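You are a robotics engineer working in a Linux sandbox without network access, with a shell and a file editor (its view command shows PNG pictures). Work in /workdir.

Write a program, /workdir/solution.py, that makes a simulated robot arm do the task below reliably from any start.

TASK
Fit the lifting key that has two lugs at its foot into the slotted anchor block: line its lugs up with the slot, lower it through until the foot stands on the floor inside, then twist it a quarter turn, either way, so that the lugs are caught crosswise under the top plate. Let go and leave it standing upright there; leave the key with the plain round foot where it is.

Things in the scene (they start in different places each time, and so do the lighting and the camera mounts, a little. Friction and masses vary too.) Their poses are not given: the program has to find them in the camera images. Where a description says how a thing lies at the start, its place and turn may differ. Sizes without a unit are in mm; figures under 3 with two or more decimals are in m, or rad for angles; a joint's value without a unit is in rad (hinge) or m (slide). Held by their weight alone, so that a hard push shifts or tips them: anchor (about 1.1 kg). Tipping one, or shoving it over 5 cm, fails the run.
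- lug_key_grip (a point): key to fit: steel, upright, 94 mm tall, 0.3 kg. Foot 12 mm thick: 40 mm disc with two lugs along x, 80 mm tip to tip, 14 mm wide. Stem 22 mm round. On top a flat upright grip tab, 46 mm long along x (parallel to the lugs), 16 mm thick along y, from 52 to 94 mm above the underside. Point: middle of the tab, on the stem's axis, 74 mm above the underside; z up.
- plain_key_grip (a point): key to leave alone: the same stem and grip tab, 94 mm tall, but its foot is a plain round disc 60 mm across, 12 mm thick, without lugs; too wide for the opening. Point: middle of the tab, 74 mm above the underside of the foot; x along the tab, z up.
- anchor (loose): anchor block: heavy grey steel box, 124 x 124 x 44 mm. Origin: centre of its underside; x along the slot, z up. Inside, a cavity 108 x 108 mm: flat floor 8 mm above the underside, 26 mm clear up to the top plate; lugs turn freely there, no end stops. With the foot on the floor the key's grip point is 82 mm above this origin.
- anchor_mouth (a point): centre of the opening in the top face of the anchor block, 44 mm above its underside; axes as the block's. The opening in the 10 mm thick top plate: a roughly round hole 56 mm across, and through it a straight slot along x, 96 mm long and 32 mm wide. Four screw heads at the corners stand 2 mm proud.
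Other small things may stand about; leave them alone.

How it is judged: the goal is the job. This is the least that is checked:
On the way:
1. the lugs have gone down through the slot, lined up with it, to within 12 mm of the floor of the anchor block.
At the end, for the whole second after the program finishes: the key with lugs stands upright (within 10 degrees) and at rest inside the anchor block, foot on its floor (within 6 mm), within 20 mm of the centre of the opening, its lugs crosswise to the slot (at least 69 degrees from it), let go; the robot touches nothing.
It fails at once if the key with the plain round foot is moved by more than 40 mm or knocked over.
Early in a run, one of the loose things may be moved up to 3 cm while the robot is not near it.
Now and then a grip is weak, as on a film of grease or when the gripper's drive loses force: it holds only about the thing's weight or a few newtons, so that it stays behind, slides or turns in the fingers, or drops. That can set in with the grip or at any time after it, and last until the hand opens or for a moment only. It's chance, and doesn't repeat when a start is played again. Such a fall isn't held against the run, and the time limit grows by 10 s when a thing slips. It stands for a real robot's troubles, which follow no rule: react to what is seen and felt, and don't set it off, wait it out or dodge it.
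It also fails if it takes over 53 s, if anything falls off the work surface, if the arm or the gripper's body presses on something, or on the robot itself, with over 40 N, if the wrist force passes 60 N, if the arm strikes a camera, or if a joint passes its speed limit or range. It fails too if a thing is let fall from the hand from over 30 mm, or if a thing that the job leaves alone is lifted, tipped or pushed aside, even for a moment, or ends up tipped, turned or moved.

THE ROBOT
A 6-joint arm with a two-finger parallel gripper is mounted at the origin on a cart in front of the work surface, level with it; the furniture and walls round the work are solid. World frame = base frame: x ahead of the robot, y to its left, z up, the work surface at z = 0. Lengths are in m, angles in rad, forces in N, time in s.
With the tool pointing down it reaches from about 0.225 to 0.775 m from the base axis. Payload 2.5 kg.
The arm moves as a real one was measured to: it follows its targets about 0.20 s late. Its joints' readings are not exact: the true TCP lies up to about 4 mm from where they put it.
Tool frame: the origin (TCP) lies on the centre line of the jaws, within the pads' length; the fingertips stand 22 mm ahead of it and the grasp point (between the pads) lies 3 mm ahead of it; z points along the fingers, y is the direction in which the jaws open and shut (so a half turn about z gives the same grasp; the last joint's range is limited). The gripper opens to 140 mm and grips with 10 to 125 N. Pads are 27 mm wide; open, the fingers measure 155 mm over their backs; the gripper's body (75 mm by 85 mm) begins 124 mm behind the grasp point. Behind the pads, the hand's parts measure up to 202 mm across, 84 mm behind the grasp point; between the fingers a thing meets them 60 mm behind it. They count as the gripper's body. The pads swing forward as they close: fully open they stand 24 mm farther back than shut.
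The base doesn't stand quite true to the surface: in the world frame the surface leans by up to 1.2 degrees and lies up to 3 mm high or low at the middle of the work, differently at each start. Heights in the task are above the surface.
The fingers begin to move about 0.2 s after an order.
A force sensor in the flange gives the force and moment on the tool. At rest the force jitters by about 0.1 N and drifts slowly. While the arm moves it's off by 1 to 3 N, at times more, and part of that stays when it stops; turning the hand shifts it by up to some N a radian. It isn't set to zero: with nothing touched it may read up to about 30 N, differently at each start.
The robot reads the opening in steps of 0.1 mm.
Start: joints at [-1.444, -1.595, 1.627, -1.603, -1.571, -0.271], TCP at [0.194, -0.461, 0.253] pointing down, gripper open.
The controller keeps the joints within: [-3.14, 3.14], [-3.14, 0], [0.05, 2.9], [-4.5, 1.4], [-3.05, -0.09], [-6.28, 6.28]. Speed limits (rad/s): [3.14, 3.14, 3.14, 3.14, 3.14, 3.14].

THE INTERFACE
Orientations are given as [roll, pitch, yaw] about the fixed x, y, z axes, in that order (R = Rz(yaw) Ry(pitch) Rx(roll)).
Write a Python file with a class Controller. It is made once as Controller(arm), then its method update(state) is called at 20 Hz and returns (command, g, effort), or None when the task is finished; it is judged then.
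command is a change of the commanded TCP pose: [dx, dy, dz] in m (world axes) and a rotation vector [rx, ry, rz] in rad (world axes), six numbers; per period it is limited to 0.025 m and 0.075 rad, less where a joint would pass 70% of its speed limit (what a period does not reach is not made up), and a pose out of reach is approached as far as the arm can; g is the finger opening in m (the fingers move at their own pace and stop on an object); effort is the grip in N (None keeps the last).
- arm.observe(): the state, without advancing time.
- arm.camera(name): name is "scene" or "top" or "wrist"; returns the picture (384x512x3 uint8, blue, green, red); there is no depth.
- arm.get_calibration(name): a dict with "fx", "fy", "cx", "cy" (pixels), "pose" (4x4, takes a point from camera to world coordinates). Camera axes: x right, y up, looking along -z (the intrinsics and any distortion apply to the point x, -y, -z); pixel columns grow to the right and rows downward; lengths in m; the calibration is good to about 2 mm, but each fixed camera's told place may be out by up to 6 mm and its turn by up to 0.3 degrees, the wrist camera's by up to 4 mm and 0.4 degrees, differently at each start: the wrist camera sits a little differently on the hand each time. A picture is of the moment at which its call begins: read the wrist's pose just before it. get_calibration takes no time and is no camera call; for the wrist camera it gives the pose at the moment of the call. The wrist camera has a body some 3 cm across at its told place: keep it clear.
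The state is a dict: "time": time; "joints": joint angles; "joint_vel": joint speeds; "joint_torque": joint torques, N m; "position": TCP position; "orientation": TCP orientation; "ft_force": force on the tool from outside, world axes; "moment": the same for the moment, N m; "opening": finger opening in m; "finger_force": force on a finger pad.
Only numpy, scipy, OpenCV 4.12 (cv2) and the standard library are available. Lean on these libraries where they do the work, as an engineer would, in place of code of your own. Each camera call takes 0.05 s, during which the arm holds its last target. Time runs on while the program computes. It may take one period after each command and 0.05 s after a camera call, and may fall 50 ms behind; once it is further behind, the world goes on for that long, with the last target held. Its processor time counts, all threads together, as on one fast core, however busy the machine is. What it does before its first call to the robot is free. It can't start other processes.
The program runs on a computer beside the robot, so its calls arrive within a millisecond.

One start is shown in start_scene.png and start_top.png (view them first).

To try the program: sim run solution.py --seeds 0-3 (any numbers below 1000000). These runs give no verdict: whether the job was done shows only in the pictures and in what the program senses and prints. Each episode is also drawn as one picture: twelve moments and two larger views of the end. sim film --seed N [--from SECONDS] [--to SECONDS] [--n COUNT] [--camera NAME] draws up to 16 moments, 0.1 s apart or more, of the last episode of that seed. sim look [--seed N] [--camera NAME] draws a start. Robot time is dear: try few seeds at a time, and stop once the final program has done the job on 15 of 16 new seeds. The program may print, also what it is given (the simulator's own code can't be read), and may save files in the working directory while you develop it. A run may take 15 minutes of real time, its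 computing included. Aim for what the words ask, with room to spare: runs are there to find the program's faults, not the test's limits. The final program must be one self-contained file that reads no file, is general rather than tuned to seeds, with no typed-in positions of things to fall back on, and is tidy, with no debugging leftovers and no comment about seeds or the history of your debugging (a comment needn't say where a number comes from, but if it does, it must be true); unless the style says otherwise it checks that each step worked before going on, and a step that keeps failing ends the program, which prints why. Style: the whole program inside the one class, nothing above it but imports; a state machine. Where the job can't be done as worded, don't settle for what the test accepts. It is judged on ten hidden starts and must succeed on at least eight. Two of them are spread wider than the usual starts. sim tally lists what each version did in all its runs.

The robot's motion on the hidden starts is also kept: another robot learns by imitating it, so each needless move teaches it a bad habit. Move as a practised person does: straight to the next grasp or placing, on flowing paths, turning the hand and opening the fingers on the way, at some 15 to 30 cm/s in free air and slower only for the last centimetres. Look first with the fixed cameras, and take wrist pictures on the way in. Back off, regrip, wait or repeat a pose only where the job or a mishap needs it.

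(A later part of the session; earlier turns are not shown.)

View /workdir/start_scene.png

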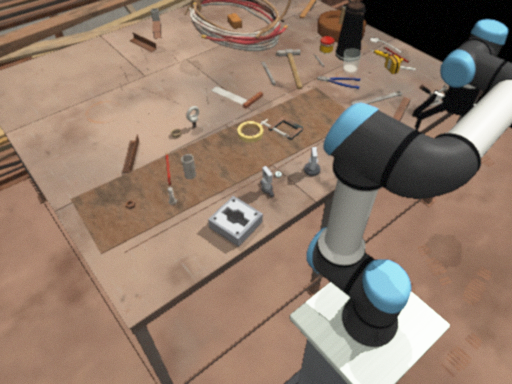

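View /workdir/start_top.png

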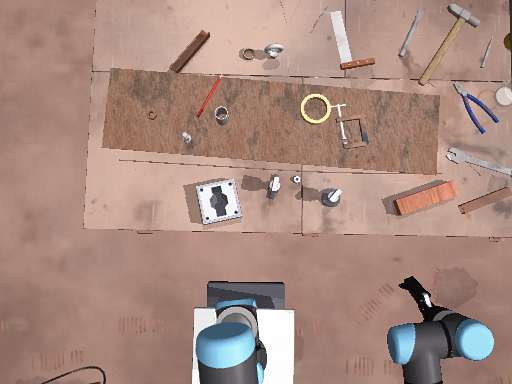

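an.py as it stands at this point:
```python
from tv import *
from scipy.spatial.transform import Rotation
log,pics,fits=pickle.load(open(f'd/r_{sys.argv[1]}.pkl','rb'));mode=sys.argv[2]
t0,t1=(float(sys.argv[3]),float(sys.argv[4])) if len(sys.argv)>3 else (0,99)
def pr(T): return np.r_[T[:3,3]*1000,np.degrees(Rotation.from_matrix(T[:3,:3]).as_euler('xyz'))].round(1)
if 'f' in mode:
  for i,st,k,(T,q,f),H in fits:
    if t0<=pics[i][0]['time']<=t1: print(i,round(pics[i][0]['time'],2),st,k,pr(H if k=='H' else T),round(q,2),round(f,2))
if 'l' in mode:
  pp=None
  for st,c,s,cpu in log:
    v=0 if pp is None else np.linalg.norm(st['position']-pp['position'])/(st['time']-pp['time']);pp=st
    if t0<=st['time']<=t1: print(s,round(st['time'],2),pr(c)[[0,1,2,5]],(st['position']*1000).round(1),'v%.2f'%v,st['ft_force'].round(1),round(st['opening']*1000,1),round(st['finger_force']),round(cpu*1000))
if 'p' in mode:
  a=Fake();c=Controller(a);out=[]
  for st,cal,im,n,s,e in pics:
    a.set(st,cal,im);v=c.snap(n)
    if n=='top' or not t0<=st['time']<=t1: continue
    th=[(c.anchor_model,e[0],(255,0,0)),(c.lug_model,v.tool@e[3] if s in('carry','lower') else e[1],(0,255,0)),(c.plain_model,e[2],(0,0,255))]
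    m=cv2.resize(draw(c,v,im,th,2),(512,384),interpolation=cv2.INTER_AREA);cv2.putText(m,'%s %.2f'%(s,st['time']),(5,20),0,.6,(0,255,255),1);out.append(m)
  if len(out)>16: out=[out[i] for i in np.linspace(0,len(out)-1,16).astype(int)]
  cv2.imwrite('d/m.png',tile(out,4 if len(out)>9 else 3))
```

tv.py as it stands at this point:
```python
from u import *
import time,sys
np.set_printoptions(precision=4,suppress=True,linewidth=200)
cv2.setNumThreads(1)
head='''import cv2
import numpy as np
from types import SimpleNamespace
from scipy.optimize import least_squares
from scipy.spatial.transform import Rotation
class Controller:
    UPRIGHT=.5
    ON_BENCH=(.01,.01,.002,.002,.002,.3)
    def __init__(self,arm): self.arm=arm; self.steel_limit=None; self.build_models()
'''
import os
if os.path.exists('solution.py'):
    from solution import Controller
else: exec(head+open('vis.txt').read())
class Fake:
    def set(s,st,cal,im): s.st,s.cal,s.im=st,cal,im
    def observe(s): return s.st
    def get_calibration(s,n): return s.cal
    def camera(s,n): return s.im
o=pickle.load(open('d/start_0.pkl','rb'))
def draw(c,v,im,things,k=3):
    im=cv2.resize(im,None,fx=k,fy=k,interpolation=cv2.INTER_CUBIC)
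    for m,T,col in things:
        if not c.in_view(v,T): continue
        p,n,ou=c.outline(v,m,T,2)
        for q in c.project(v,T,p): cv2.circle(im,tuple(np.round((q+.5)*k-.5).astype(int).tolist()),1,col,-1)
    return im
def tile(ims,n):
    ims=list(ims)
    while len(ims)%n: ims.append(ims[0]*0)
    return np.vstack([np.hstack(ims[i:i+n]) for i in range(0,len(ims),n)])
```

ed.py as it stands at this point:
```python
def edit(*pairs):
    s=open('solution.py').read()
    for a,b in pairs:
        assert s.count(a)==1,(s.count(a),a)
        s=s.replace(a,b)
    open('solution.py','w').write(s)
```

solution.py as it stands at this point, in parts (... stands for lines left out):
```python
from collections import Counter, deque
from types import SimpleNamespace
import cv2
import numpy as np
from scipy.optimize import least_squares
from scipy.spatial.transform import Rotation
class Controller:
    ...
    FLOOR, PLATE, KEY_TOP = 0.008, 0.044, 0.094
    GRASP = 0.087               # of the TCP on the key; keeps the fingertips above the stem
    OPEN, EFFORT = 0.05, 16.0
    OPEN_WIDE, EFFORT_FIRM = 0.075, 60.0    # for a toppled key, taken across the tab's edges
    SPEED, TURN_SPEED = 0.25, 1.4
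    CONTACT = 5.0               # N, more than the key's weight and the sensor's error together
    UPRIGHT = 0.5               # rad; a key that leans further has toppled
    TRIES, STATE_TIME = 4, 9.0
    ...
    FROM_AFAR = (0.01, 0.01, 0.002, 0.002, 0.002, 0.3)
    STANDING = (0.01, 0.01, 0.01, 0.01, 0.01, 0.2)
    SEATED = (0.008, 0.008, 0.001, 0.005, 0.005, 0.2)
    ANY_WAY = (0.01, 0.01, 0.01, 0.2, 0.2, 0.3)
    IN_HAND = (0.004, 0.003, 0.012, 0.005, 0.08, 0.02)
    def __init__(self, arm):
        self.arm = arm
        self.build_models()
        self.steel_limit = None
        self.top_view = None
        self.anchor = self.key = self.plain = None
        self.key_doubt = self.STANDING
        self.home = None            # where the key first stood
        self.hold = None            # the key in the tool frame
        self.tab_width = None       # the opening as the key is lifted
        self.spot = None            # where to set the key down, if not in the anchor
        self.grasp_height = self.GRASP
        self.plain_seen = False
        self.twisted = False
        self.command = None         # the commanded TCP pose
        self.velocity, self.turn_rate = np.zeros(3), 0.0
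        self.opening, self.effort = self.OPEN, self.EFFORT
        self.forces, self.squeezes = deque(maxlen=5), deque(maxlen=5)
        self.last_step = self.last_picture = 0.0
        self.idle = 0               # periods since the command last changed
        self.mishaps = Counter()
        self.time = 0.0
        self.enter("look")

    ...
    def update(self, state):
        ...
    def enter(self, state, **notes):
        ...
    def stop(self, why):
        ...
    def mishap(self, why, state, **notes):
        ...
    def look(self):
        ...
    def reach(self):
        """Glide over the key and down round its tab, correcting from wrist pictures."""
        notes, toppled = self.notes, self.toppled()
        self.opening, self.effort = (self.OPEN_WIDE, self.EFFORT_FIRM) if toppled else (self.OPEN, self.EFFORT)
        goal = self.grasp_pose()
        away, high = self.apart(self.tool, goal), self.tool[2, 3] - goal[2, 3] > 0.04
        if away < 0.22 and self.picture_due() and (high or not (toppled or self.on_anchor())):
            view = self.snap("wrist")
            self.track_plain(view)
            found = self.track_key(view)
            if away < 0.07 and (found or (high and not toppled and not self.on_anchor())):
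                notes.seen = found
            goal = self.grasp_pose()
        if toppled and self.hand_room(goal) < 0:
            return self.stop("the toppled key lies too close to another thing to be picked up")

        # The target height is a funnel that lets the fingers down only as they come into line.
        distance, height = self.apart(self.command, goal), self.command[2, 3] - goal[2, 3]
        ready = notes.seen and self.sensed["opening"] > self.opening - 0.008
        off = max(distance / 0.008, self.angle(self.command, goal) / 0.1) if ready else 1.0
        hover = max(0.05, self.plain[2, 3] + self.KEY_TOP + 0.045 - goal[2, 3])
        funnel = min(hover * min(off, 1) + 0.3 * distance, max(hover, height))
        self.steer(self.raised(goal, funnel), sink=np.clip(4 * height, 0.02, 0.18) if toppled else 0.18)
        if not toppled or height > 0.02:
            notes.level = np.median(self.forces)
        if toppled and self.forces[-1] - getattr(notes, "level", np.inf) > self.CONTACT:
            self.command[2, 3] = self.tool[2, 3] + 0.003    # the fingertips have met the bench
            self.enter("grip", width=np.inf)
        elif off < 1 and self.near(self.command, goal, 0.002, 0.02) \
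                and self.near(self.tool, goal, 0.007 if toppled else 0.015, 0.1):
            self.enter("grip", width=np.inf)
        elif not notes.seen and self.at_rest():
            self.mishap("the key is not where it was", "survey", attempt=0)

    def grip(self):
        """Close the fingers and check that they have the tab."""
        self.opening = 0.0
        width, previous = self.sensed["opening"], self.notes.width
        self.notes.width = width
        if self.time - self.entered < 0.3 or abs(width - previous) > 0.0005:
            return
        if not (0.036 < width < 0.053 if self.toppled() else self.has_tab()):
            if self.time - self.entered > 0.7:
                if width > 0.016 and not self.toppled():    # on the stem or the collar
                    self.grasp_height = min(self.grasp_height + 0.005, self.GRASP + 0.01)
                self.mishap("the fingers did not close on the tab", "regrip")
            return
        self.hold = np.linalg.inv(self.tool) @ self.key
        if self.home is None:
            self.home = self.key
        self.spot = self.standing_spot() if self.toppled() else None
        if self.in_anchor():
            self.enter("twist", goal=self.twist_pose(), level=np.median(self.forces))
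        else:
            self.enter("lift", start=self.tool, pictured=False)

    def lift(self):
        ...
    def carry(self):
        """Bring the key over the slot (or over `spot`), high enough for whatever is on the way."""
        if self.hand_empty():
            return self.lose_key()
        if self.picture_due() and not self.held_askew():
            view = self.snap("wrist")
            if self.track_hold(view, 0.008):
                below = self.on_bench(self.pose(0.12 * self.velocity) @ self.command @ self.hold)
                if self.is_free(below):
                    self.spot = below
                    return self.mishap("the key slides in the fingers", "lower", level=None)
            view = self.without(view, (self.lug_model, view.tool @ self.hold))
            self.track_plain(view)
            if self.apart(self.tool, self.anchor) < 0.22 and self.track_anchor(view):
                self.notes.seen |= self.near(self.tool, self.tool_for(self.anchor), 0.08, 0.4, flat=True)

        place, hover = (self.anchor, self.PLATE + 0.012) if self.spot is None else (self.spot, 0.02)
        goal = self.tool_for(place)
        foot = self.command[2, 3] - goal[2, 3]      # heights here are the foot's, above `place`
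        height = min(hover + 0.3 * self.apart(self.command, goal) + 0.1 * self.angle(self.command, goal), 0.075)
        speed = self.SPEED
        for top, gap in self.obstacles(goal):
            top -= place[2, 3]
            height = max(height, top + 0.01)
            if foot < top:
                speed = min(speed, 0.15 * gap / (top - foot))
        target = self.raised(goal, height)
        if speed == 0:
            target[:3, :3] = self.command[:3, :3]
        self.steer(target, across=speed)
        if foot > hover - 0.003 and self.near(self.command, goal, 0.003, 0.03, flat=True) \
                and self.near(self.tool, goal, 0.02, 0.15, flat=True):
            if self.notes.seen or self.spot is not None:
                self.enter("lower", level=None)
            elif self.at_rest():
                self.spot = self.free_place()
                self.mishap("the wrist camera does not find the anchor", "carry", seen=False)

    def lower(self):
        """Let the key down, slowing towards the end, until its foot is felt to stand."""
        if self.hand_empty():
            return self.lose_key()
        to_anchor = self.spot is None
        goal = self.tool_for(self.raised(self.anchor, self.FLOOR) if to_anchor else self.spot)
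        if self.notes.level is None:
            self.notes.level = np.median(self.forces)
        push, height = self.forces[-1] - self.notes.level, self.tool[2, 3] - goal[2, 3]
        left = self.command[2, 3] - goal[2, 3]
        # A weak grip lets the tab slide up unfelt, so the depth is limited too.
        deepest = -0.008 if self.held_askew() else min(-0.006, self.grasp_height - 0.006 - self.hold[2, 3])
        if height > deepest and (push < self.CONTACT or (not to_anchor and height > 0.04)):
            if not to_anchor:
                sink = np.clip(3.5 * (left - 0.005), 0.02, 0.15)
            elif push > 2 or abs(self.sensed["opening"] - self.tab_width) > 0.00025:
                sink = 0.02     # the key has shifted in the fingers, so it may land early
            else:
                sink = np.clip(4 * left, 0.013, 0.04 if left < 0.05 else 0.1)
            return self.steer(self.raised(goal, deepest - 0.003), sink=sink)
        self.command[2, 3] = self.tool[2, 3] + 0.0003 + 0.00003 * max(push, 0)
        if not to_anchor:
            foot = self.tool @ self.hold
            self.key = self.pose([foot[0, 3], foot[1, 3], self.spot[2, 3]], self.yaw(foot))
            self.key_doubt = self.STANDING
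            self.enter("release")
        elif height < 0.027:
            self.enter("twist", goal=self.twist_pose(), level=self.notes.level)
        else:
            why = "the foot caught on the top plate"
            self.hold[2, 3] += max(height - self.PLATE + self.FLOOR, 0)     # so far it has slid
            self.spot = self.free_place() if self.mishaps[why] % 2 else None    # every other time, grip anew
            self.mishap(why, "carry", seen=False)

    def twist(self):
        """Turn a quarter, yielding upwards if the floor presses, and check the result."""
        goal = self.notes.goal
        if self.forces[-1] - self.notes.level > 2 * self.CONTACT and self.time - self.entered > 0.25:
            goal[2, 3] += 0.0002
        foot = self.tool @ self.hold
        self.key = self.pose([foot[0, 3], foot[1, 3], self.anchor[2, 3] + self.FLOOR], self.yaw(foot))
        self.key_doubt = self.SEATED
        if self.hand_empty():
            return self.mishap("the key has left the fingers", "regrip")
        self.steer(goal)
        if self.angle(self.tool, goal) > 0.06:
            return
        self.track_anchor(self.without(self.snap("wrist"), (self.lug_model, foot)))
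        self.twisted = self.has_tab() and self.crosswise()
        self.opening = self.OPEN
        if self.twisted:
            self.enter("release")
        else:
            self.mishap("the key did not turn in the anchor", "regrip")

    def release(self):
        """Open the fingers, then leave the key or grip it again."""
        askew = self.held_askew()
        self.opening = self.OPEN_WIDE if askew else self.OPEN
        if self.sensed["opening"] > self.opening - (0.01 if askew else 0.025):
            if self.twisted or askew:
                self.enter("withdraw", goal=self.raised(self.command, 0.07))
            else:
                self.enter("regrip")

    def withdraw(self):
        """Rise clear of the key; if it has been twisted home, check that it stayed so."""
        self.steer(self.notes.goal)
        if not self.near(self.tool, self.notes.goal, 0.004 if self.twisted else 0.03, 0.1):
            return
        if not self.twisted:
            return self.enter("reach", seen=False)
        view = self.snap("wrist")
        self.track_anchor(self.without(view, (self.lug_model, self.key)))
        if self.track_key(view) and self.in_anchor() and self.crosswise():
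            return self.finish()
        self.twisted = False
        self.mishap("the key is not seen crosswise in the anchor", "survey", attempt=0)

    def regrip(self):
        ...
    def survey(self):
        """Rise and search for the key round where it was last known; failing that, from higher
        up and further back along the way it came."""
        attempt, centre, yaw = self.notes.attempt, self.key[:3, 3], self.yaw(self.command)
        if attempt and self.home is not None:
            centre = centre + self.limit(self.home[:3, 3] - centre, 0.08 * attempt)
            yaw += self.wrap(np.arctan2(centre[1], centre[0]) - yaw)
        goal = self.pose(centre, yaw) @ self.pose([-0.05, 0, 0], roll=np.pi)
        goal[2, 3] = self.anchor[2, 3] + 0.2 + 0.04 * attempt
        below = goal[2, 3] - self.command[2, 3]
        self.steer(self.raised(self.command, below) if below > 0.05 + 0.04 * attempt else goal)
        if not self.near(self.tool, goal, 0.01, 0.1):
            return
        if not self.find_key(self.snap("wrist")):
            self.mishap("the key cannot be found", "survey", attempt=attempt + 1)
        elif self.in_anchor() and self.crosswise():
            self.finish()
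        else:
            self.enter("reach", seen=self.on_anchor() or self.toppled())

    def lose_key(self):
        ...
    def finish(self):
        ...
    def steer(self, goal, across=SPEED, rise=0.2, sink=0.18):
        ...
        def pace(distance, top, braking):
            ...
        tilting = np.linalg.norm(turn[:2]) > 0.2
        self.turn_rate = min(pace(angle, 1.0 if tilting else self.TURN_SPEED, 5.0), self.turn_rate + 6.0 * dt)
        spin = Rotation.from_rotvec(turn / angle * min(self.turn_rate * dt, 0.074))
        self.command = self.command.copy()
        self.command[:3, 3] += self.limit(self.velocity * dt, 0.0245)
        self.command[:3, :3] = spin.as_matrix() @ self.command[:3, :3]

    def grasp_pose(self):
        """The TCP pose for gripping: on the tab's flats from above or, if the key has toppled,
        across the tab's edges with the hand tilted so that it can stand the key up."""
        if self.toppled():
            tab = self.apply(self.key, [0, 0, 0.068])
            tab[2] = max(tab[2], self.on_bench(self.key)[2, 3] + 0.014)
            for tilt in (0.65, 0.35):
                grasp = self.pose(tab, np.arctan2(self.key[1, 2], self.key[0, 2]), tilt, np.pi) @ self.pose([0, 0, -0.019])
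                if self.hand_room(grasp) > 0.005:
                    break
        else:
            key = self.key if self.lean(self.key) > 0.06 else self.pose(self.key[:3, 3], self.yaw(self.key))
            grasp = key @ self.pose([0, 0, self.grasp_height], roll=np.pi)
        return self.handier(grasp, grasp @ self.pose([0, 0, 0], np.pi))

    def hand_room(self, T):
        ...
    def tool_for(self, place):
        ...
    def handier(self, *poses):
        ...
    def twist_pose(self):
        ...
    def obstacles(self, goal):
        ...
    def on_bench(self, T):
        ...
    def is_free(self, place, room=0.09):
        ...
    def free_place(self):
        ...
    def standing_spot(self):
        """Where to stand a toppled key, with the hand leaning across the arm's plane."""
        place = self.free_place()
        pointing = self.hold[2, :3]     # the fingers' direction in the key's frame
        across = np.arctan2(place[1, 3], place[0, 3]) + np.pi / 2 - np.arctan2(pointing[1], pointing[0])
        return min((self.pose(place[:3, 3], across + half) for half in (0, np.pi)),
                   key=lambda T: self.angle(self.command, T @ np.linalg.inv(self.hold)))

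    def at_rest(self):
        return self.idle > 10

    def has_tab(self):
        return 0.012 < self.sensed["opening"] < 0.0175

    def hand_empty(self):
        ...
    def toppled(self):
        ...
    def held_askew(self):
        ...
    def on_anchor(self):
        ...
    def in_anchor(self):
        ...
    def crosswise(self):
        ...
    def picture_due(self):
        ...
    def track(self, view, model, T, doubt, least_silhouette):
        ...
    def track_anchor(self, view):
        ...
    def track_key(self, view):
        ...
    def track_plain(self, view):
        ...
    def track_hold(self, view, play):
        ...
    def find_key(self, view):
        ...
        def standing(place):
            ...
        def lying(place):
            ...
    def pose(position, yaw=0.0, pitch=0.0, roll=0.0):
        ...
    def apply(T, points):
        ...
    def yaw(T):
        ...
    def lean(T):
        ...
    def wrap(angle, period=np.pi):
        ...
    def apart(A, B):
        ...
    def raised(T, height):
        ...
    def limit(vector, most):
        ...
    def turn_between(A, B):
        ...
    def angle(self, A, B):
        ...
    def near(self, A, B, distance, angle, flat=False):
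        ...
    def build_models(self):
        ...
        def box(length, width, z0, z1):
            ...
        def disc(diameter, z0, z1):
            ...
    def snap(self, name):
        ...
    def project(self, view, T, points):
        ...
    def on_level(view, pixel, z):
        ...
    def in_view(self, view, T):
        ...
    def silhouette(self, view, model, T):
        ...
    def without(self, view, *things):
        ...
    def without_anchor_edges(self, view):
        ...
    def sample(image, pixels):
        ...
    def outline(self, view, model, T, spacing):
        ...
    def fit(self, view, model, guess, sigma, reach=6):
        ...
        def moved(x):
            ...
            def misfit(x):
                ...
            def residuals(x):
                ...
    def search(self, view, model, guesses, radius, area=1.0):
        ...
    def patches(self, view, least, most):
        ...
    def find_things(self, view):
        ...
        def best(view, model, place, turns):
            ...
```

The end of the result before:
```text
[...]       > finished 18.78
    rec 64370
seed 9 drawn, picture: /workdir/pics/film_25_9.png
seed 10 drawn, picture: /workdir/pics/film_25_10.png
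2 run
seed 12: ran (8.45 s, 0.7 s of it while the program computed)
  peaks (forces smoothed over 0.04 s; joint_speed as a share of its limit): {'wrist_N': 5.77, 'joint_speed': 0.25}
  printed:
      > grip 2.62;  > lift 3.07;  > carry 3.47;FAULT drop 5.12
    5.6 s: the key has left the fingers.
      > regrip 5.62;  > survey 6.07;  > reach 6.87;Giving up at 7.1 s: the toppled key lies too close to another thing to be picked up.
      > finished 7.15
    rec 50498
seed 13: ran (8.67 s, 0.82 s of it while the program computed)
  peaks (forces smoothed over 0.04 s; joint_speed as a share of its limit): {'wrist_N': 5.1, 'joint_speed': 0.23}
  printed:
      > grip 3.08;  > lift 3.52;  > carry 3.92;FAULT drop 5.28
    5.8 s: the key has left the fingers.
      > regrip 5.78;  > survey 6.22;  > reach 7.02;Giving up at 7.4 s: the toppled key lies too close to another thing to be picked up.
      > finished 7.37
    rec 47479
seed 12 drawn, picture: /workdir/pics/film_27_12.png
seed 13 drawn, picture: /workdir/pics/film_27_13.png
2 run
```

```bash
cd /workdir; python3 an.py 20592 l 12.6 13.6; python3 - <<'E'
from tv import *
out=[]
for r in (50498,47479,20592):
  log,pics,fits=pickle.load(open(f'd/r_{r}.pkl','rb'))
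  p=[p for p in pics if p[4]=='survey'][0];a=Fake();c=Controller(a);a.set(*p[:3]);v=c.snap('wrist');e=p[5]
  print(np.linalg.inv(e[0])@e[1], e[0][:3,3]);out.append(draw(c,v,p[2],[(c.anchor_model,e[0],(255,0,0)),(c.lug_model,e[1],(0,255,0))],2)[:500])
  F=np.array([l[0]['ft_force'][2] for l in log]);print(log[F.argmax()][0]['time'],F.max()-F[0])
cv2.imwrite('d/m.png',np.vstack(out))
E
```

View /workdir/d/m.png

```text
carry 12.6 [513.4  20.5 110.5  94.1] [512.7  23.2 129.3] v0.09 [-10.8  -2.8 -13. ] 42.3 62 0
carry 12.65 [513.4  20.5 107.7  94. ] [512.8  22.2 125. ] v0.09 [-10.7  -3.3 -12.3] 42.3 62 4
lower 12.7 [513.4  20.5 103.9  94. ] [512.8  21.5 120.8] v0.08 [-10.6  -3.3 -12.1] 42.3 62 2
lower 12.75 [513.4  20.5 100.8  94. ] [512.9  21.1 117. ] v0.08 [-10.9  -3.6 -13.3] 42.3 62 2
lower 12.8 [513.4  20.5  98.3  93.9] [513.   20.8 113.4] v0.07 [-11.8  -3.2 -12.3] 42.3 62 1
lower 12.85 [513.4  20.5  96.2  93.9] [513.1  20.5 110. ] v0.07 [-10.8  -3.2 -12.4] 42.3 62 3
lower 12.9 [513.4  20.5  94.4  93.9] [513.2  20.4 106.7] v0.07 [-11.4  -3.6 -11.5] 42.3 62 2
lower 12.95 [513.4  20.5  93.   93.9] [513.2  20.4 103.6] v0.06 [-11.4  -3.  -11.9] 42.3 62 0
lower 13.0 [513.4  20.5  91.8  93.9] [513.2  20.4 100.9] v0.05 [-10.8  -3.  -12.1] 42.3 62 1
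lower 13.05 [513.4  20.5  90.8  93.9] [513.2  20.3  98.5] v0.05 [-11.1  -2.9 -11.9] 42.3 62 0
lower 13.1 [513.4  20.5  89.8  93.9] [513.2  20.3  96.5] v0.04 [-11.3  -2.7 -11.9] 42.3 62 0
lower 13.15 [513.4  20.5  88.8  93.9] [513.2  20.3  94.7] v0.04 [-11.4  -3.3 -11.9] 42.3 62 0
lower 13.2 [513.4  20.5  87.8  93.9] [513.2  20.4  93.2] v0.03 [-11.6  -3.7 -11.7] 42.3 62 1
lower 13.25 [513.4  20.5  92.7  93.9] [513.3  20.4  92. ] v0.02 [-13.   -3.    1.9] 42.3 63 3
release 13.3 [513.4  20.5  92.7  93.9] [513.5  20.9  91.6] v0.01 [-16.6  -2.9  18.4] 42.3 64 0
release 13.35 [513.4  20.5  92.7  93.9] [513.6  21.1  91.6] v0.00 [-16.9  -2.8  17.8] 42.3 64 0
release 13.4 [513.4  20.5  92.7  93.9] [513.6  20.9  91.8] v0.01 [-15.   -2.8   7.1] 42.3 63 0
release 13.45 [513.4  20.5  92.7  93.9] [513.5  20.7  92.1] v0.01 [-12.7  -2.5  -0.9] 42.3 63 0
release 13.5 [513.4  20.5  92.7  93.9] [513.5  20.6  92.2] v0.00 [-11.6  -2.8  -5.9] 42.3 62 0
release 13.55 [513.4  20.5  92.7  93.9] [513.4  20.4  92.2] v0.00 [-11.   -2.9  -8. ] 52.3 0 0
release 13.6 [513.4  20.5  92.7  93.9] [513.4  20.4  92.4] v0.00 [-11.1  -3.   -8.1] 64.6 0 0
[[-0.9599 -0.2491 -0.1289 -0.0535]
 [-0.1288 -0.0169  0.9915  0.2442]
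 [-0.2492  0.9683 -0.0158  0.0132]
 [ 0.      0.      0.      1.    ]] [ 0.5254  0.281  -0.0018]
3.0167 9.459427169267151
[[-0.9589 -0.2797  0.0478 -0.0332]
 [ 0.0422  0.026   0.9988  0.2158]
 [-0.2806  0.9597 -0.0131  0.0128]
 [ 0.      0.      0.      1.    ]] [0.5611 0.2447 0.0007]
3.675 3.537018876337232
[[-0.993  -0.0498  0.1073 -0.0013]
 [ 0.1041  0.063   0.9926 -0.0224]
 [-0.0562  0.9968 -0.0573  0.0651]
 [ 0.      0.      0.      1.    ]] [ 0.5521  0.1626 -0.0016]
5.55 47.36589970621452
```

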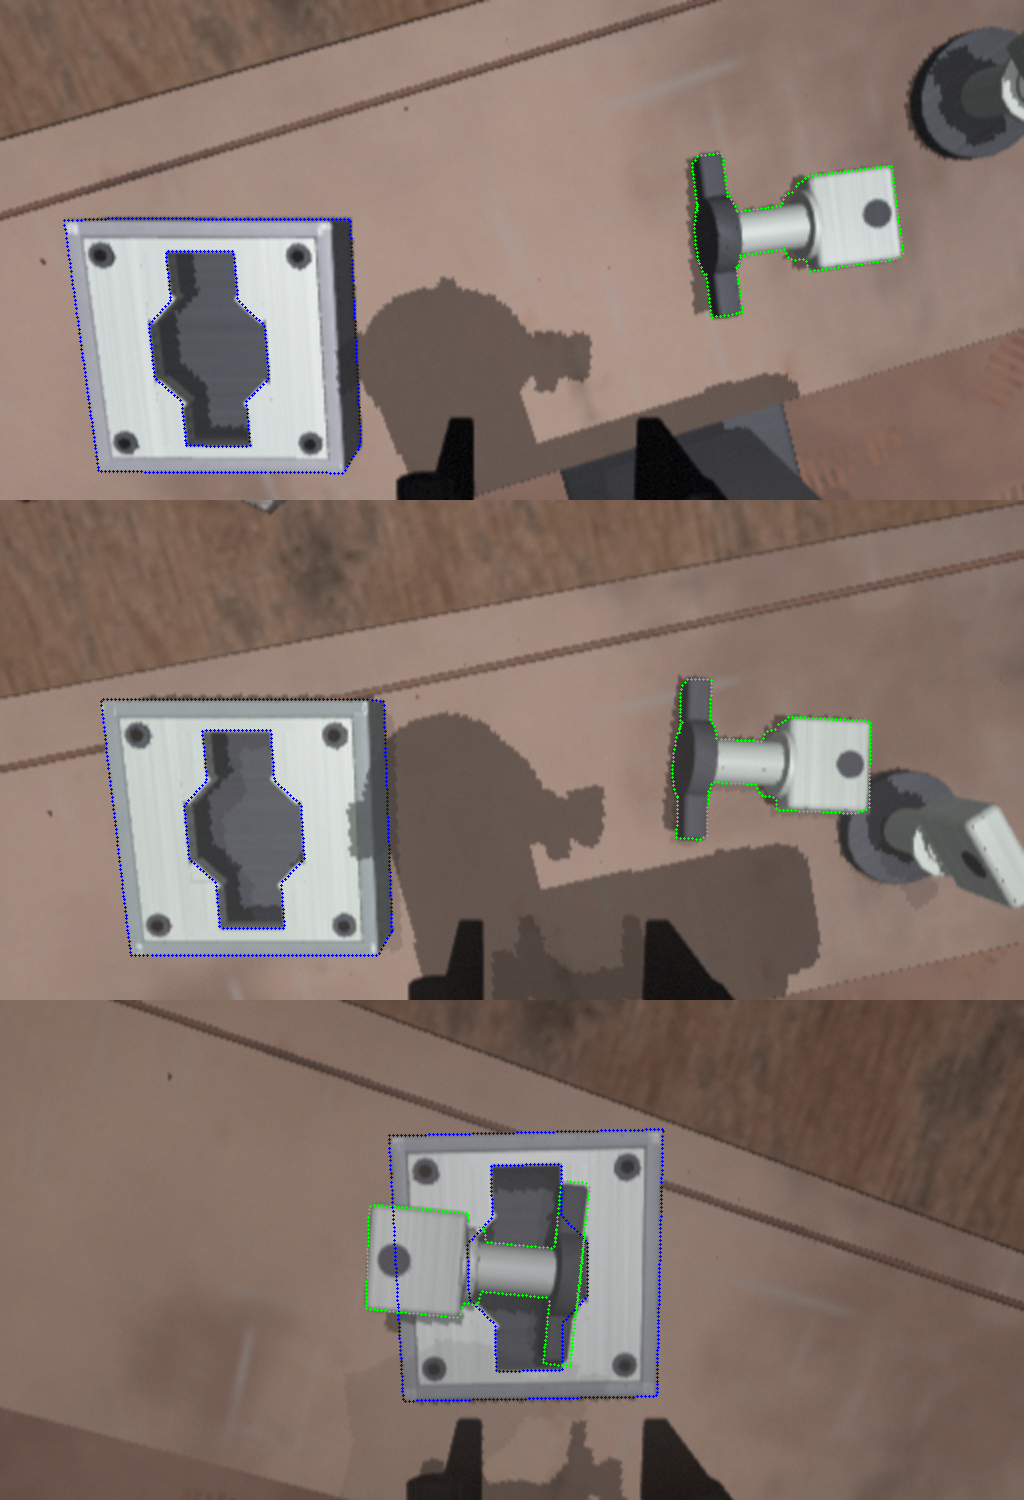

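```bash
cd /workdir; python3 - <<'E'
from ed import edit
s=open('solution.py').read()
a=s.index("    def grasp_pose(");b=s.index("        else:\n            key = self.key if")
edit(
(s[a:b],'''    def toppled_grasp(self, key, tilt):
        """The TCP pose on a lying key: across the tab's edges with the hand tilted, so that it
        can stand the key up, or (tilt 0) from straight above by the collar, just to move it."""
        point, depth = (self.apply(key, [0, 0, 0.068]), 0.019) if tilt else (self.apply(key, [0, 0, 0.035]), 0.012)
        point[2] = max(point[2], self.on_bench(key)[2, 3] + 0.014)
        return self.pose(point, np.arctan2(key[1, 2], key[0, 2]), tilt, np.pi) @ self.pose([0, 0, -depth])

    def grasp_pose(self):
        """The TCP pose for gripping the key; a standing one is taken by the tab's flats."""
        if self.toppled():
            grasp = self.toppled_grasp(self.key, self.tilt)
'''),
("""        if toppled and self.hand_room(goal) < 0:
            return self.stop("the toppled key lies too close to another thing to be picked up")
""",""),
("""        else:
            self.enter("reach", seen=self.on_anchor() or self.toppled())
""","""        elif not self.toppled():
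            self.enter("reach", seen=self.on_anchor())
        else:
            self.tilt = next((tilt for tilt in self.TILTS
                              if self.hand_room(self.toppled_grasp(self.key, tilt)) > 0.004), None)
            if self.tilt is None:
                return self.stop("the toppled key lies too close to another thing to be picked up")
            self.enter("reach", seen=True)
"""),
("    TRIES,","    TILTS = (0.65, 0.35, 0.0)   # of the hand on a toppled key, best first\n    TRIES,"),
("        self.grasp_height = self.GRASP\n","        self.grasp_height, self.tilt = self.GRASP, None\n"),
("0.036 < width < 0.053 if","(0.036 if self.tilt else 0.018) < width < 0.053 if"),
("        self.spot = self.standing_spot() if self.toppled() else None\n","        self.spot = None\n        if self.toppled():\n            self.spot = self.standing_spot() if self.tilt else self.lying_spot()\n"),
("    def at_rest(self):",'''    def lying_spot(self):
        """Where to lay a cramped key, turned as little as gives the tilted hand room."""
        place = self.free_place()
        offset = self.key.copy()
        offset[:3, 3] -= [*self.apply(self.key, [0, 0, self.KEY_TOP / 2])[:2], self.on_bench(self.key)[2, 3]]
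        spots = [self.pose(place[:3, 3], turn) @ offset for turn in (0, 0.6, -0.6, 1.2, -1.2)]
        return max(spots, key=lambda T: min(self.hand_room(self.toppled_grasp(T, self.TILTS[0])), 0.02))

    def at_rest(self):'''),
("""            self.key = self.pose([foot[0, 3], foot[1, 3], self.spot[2, 3]], self.yaw(foot))
""","""            upright = self.pose([foot[0, 3], foot[1, 3], self.spot[2, 3]], self.yaw(foot))
            self.key = upright if self.lean(self.spot) < self.UPRIGHT else foot
"""),
("""        if not self.twisted:
            return self.enter("reach", seen=False)
""","""        if self.toppled():
            return self.enter("survey", attempt=0)
        if not self.twisted:
            return self.enter("reach", seen=False)
"""),
("""            top -= place[2, 3]
""","""            top -= place[2, 3] - (0.02 if self.held_askew() else 0)
"""),
("""        self.opening = self.OPEN
        self.mishap("the key has left the fingers", "regrip")
""","""        self.opening = self.OPEN
        self.back_off()
        self.mishap("the key has left the fingers", "regrip")

    def back_off(self):
        \"\"\"Cancel the descent that the arm has yet to follow.\"\"\"
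        self.command[2, 3] = max(self.command[2, 3], self.tool[2, 3] + 0.004)
        self.velocity[2] = 0.0
"""),
("""        if self.picture_due() and not self.held_askew():
""","""        if self.forces[-1] - np.median(self.forces) > 2 * self.CONTACT and self.time - self.entered > 0.3:
            self.back_off()
            if not self.held_askew():
                self.hold[2, 3] = max(self.hold[2, 3], self.tool[2, 3] - self.anchor[2, 3] - self.PLATE) \\
                    if self.apart(self.tool, self.anchor) < 0.1 else self.hold[2, 3]
                self.spot = self.free_place()
            return self.mishap("the key has struck something", "carry", seen=False)
        if self.picture_due() and not self.held_askew():
"""),
)
edit(("""            if not self.held_askew():
                self.hold[2, 3] = max(self.hold[2, 3], self.tool[2, 3] - self.anchor[2, 3] - self.PLATE) \\
                    if self.apart(self.tool, self.anchor) < 0.1 else self.hold[2, 3]
""","""            if not self.held_askew():
                self.hold[2, 3] = max(self.hold[2, 3], self.KEY_TOP + 0.02)     # it may hang from the fingertips
"""))
E
python3 mkdev.py f; echo drop 0.3 > mode; sim run dev.py --seeds 12-13; echo drop 0.13 > mode; sim run dev.py --seeds 14-15
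```

```text
seed 12: ran (37.86 s, 0.76 s of it while the program computed)
  peaks (forces smoothed over 0.04 s; joint_speed as a share of its limit): {'wrist_N': 18.24, 'joint_speed': 0.48}
  printed:
      > grip 2.32;  > lift 2.77;3.2 s: the key stays behind in the fingers.
      > lower 3.17;  > release 5.17;  > regrip 5.47;  > reach 5.62;  > grip 5.72;  > lift 6.17;  > carry 6.52;FAULT drop 8.17
    8.7 s: the key has left the fingers.
      > regrip 8.67;  > survey 9.12;  > reach 9.97;  > grip 12.51;  > lift 13.06;  > carry 13.76;  > lower 14.91;  > release 16.06;  > withdraw 16.51;  > survey 17.06;  > reach 18.26;  > grip 20.48;  > lift 20.93;  > carry 21.62;  > lower 24.23;  > release 25.43;  > withdraw 25.77;  > reach 26.32;  > grip 28.82;  > lift 29.27;  > carry 29.68;  > lower 31.07;  > twist 32.88;  > release 34.57;  > withdraw 34.83;Done at 36.5 s: the key stands 6 mm from the centre, its lugs 88 degrees from the slot.
      > finished 36.47
    rec 49184
seed 13: ran (35.95 s, 0.65 s of it while the program computed)
  peaks (forces smoothed over 0.04 s; joint_speed as a share of its limit): {'wrist_N': 23.81, 'joint_speed': 0.52}
  printed:
      > grip 2.79;  > lift 3.24;  > carry 3.64;FAULT drop 4.99
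    5.5 s: the key has left the fingers.
      > regrip 5.49;  > survey 5.94;  > reach 6.79;  > grip 9.5;  > lift 10.05;  > carry 10.75;  > lower 11.9;  > release 12.9;  > withdraw 13.4;  > survey 13.95;  > reach 15.15;  > grip 17.25;  > lift 17.7;  > carry 18.4;  > lower 20.9;  > release 21.95;  > withdraw 22.3;  > reach 22.85;  > grip 25.25;  > lift 25.7;  > carry 26.1;26.4 s: the key slides in the fingers.
      > lower 26.4;26.4 s: the key has left the fingers.
      > regrip 26.45;  > reach 26.9;  > grip 27.95;  > lift 28.4;  > carry 28.8;  > lower 30.1;  > twist 31.8;  > release 33.4;  > withdraw 33.65;Done at 34.6 s: the key stands 2 mm from the centre, its lugs 90 degrees from the slot.
      > finished 34.65
    rec 59990
seed 12 drawn, picture: /workdir/pics/film_29_12.png
seed 13 drawn, picture: /workdir/pics/film_29_13.png
2 run
seed 14: ran (25.08 s, 0.98 s of it while the program computed)
  peaks (forces smoothed over 0.04 s; joint_speed as a share of its limit): {'wrist_N': 33.58, 'joint_speed': 0.44}
  printed:
      > grip 3.17;  > lift 3.62;  > carry 4.02;FAULT drop 4.92
    5.3 s: the key has struck something.
      > carry 5.32;5.4 s: the key has left the fingers.
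      > regrip 5.42;  > survey 5.87;  > reach 6.62;  > grip 9.63;  > lift 10.08;  > carry 10.78;  > lower 12.83;  > release 13.93;  > withdraw 14.28;  > reach 14.83;  > grip 17.48;  > lift 17.93;  > carry 18.33;  > lower 19.23;  > twist 21.03;  > release 22.63;  > withdraw 22.88;Done at 23.8 s: the key stands 5 mm from the centre, its lugs 88 degrees from the slot.
      > finished 23.78
    rec 9419
seed 15: ran (21.0 s, 0.4 s of it while the program computed)
  peaks (forces smoothed over 0.04 s; joint_speed as a share of its limit): {'wrist_N': 22.36, 'joint_speed': 0.44}
  printed:
      > grip 3.45;  > lift 3.9;  > carry 4.25;FAULT drop 5.35
    5.8 s: the key has struck something.
      > carry 5.85;  > lower 6.85;  > release 8.1;  > regrip 8.45;  > reach 8.55;  > grip 9.55;  > lift 10.0;10.4 s: the key stays behind in the fingers.
      > lower 10.35;  > release 12.0;  > regrip 12.3;  > reach 12.45;  > grip 12.9;  > lift 13.35;  > carry 13.75;  > lower 14.75;  > twist 16.95;  > release 18.55;  > withdraw 18.8;Done at 19.7 s: the key stands 4 mm from the centre, its lugs 88 degrees from the slot.
      > finished 19.7
    rec 10748
seed 14 drawn, picture: /workdir/pics/film_31_14.png
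seed 15 drawn, picture: /workdir/pics/film_31_15.png
2 run
```

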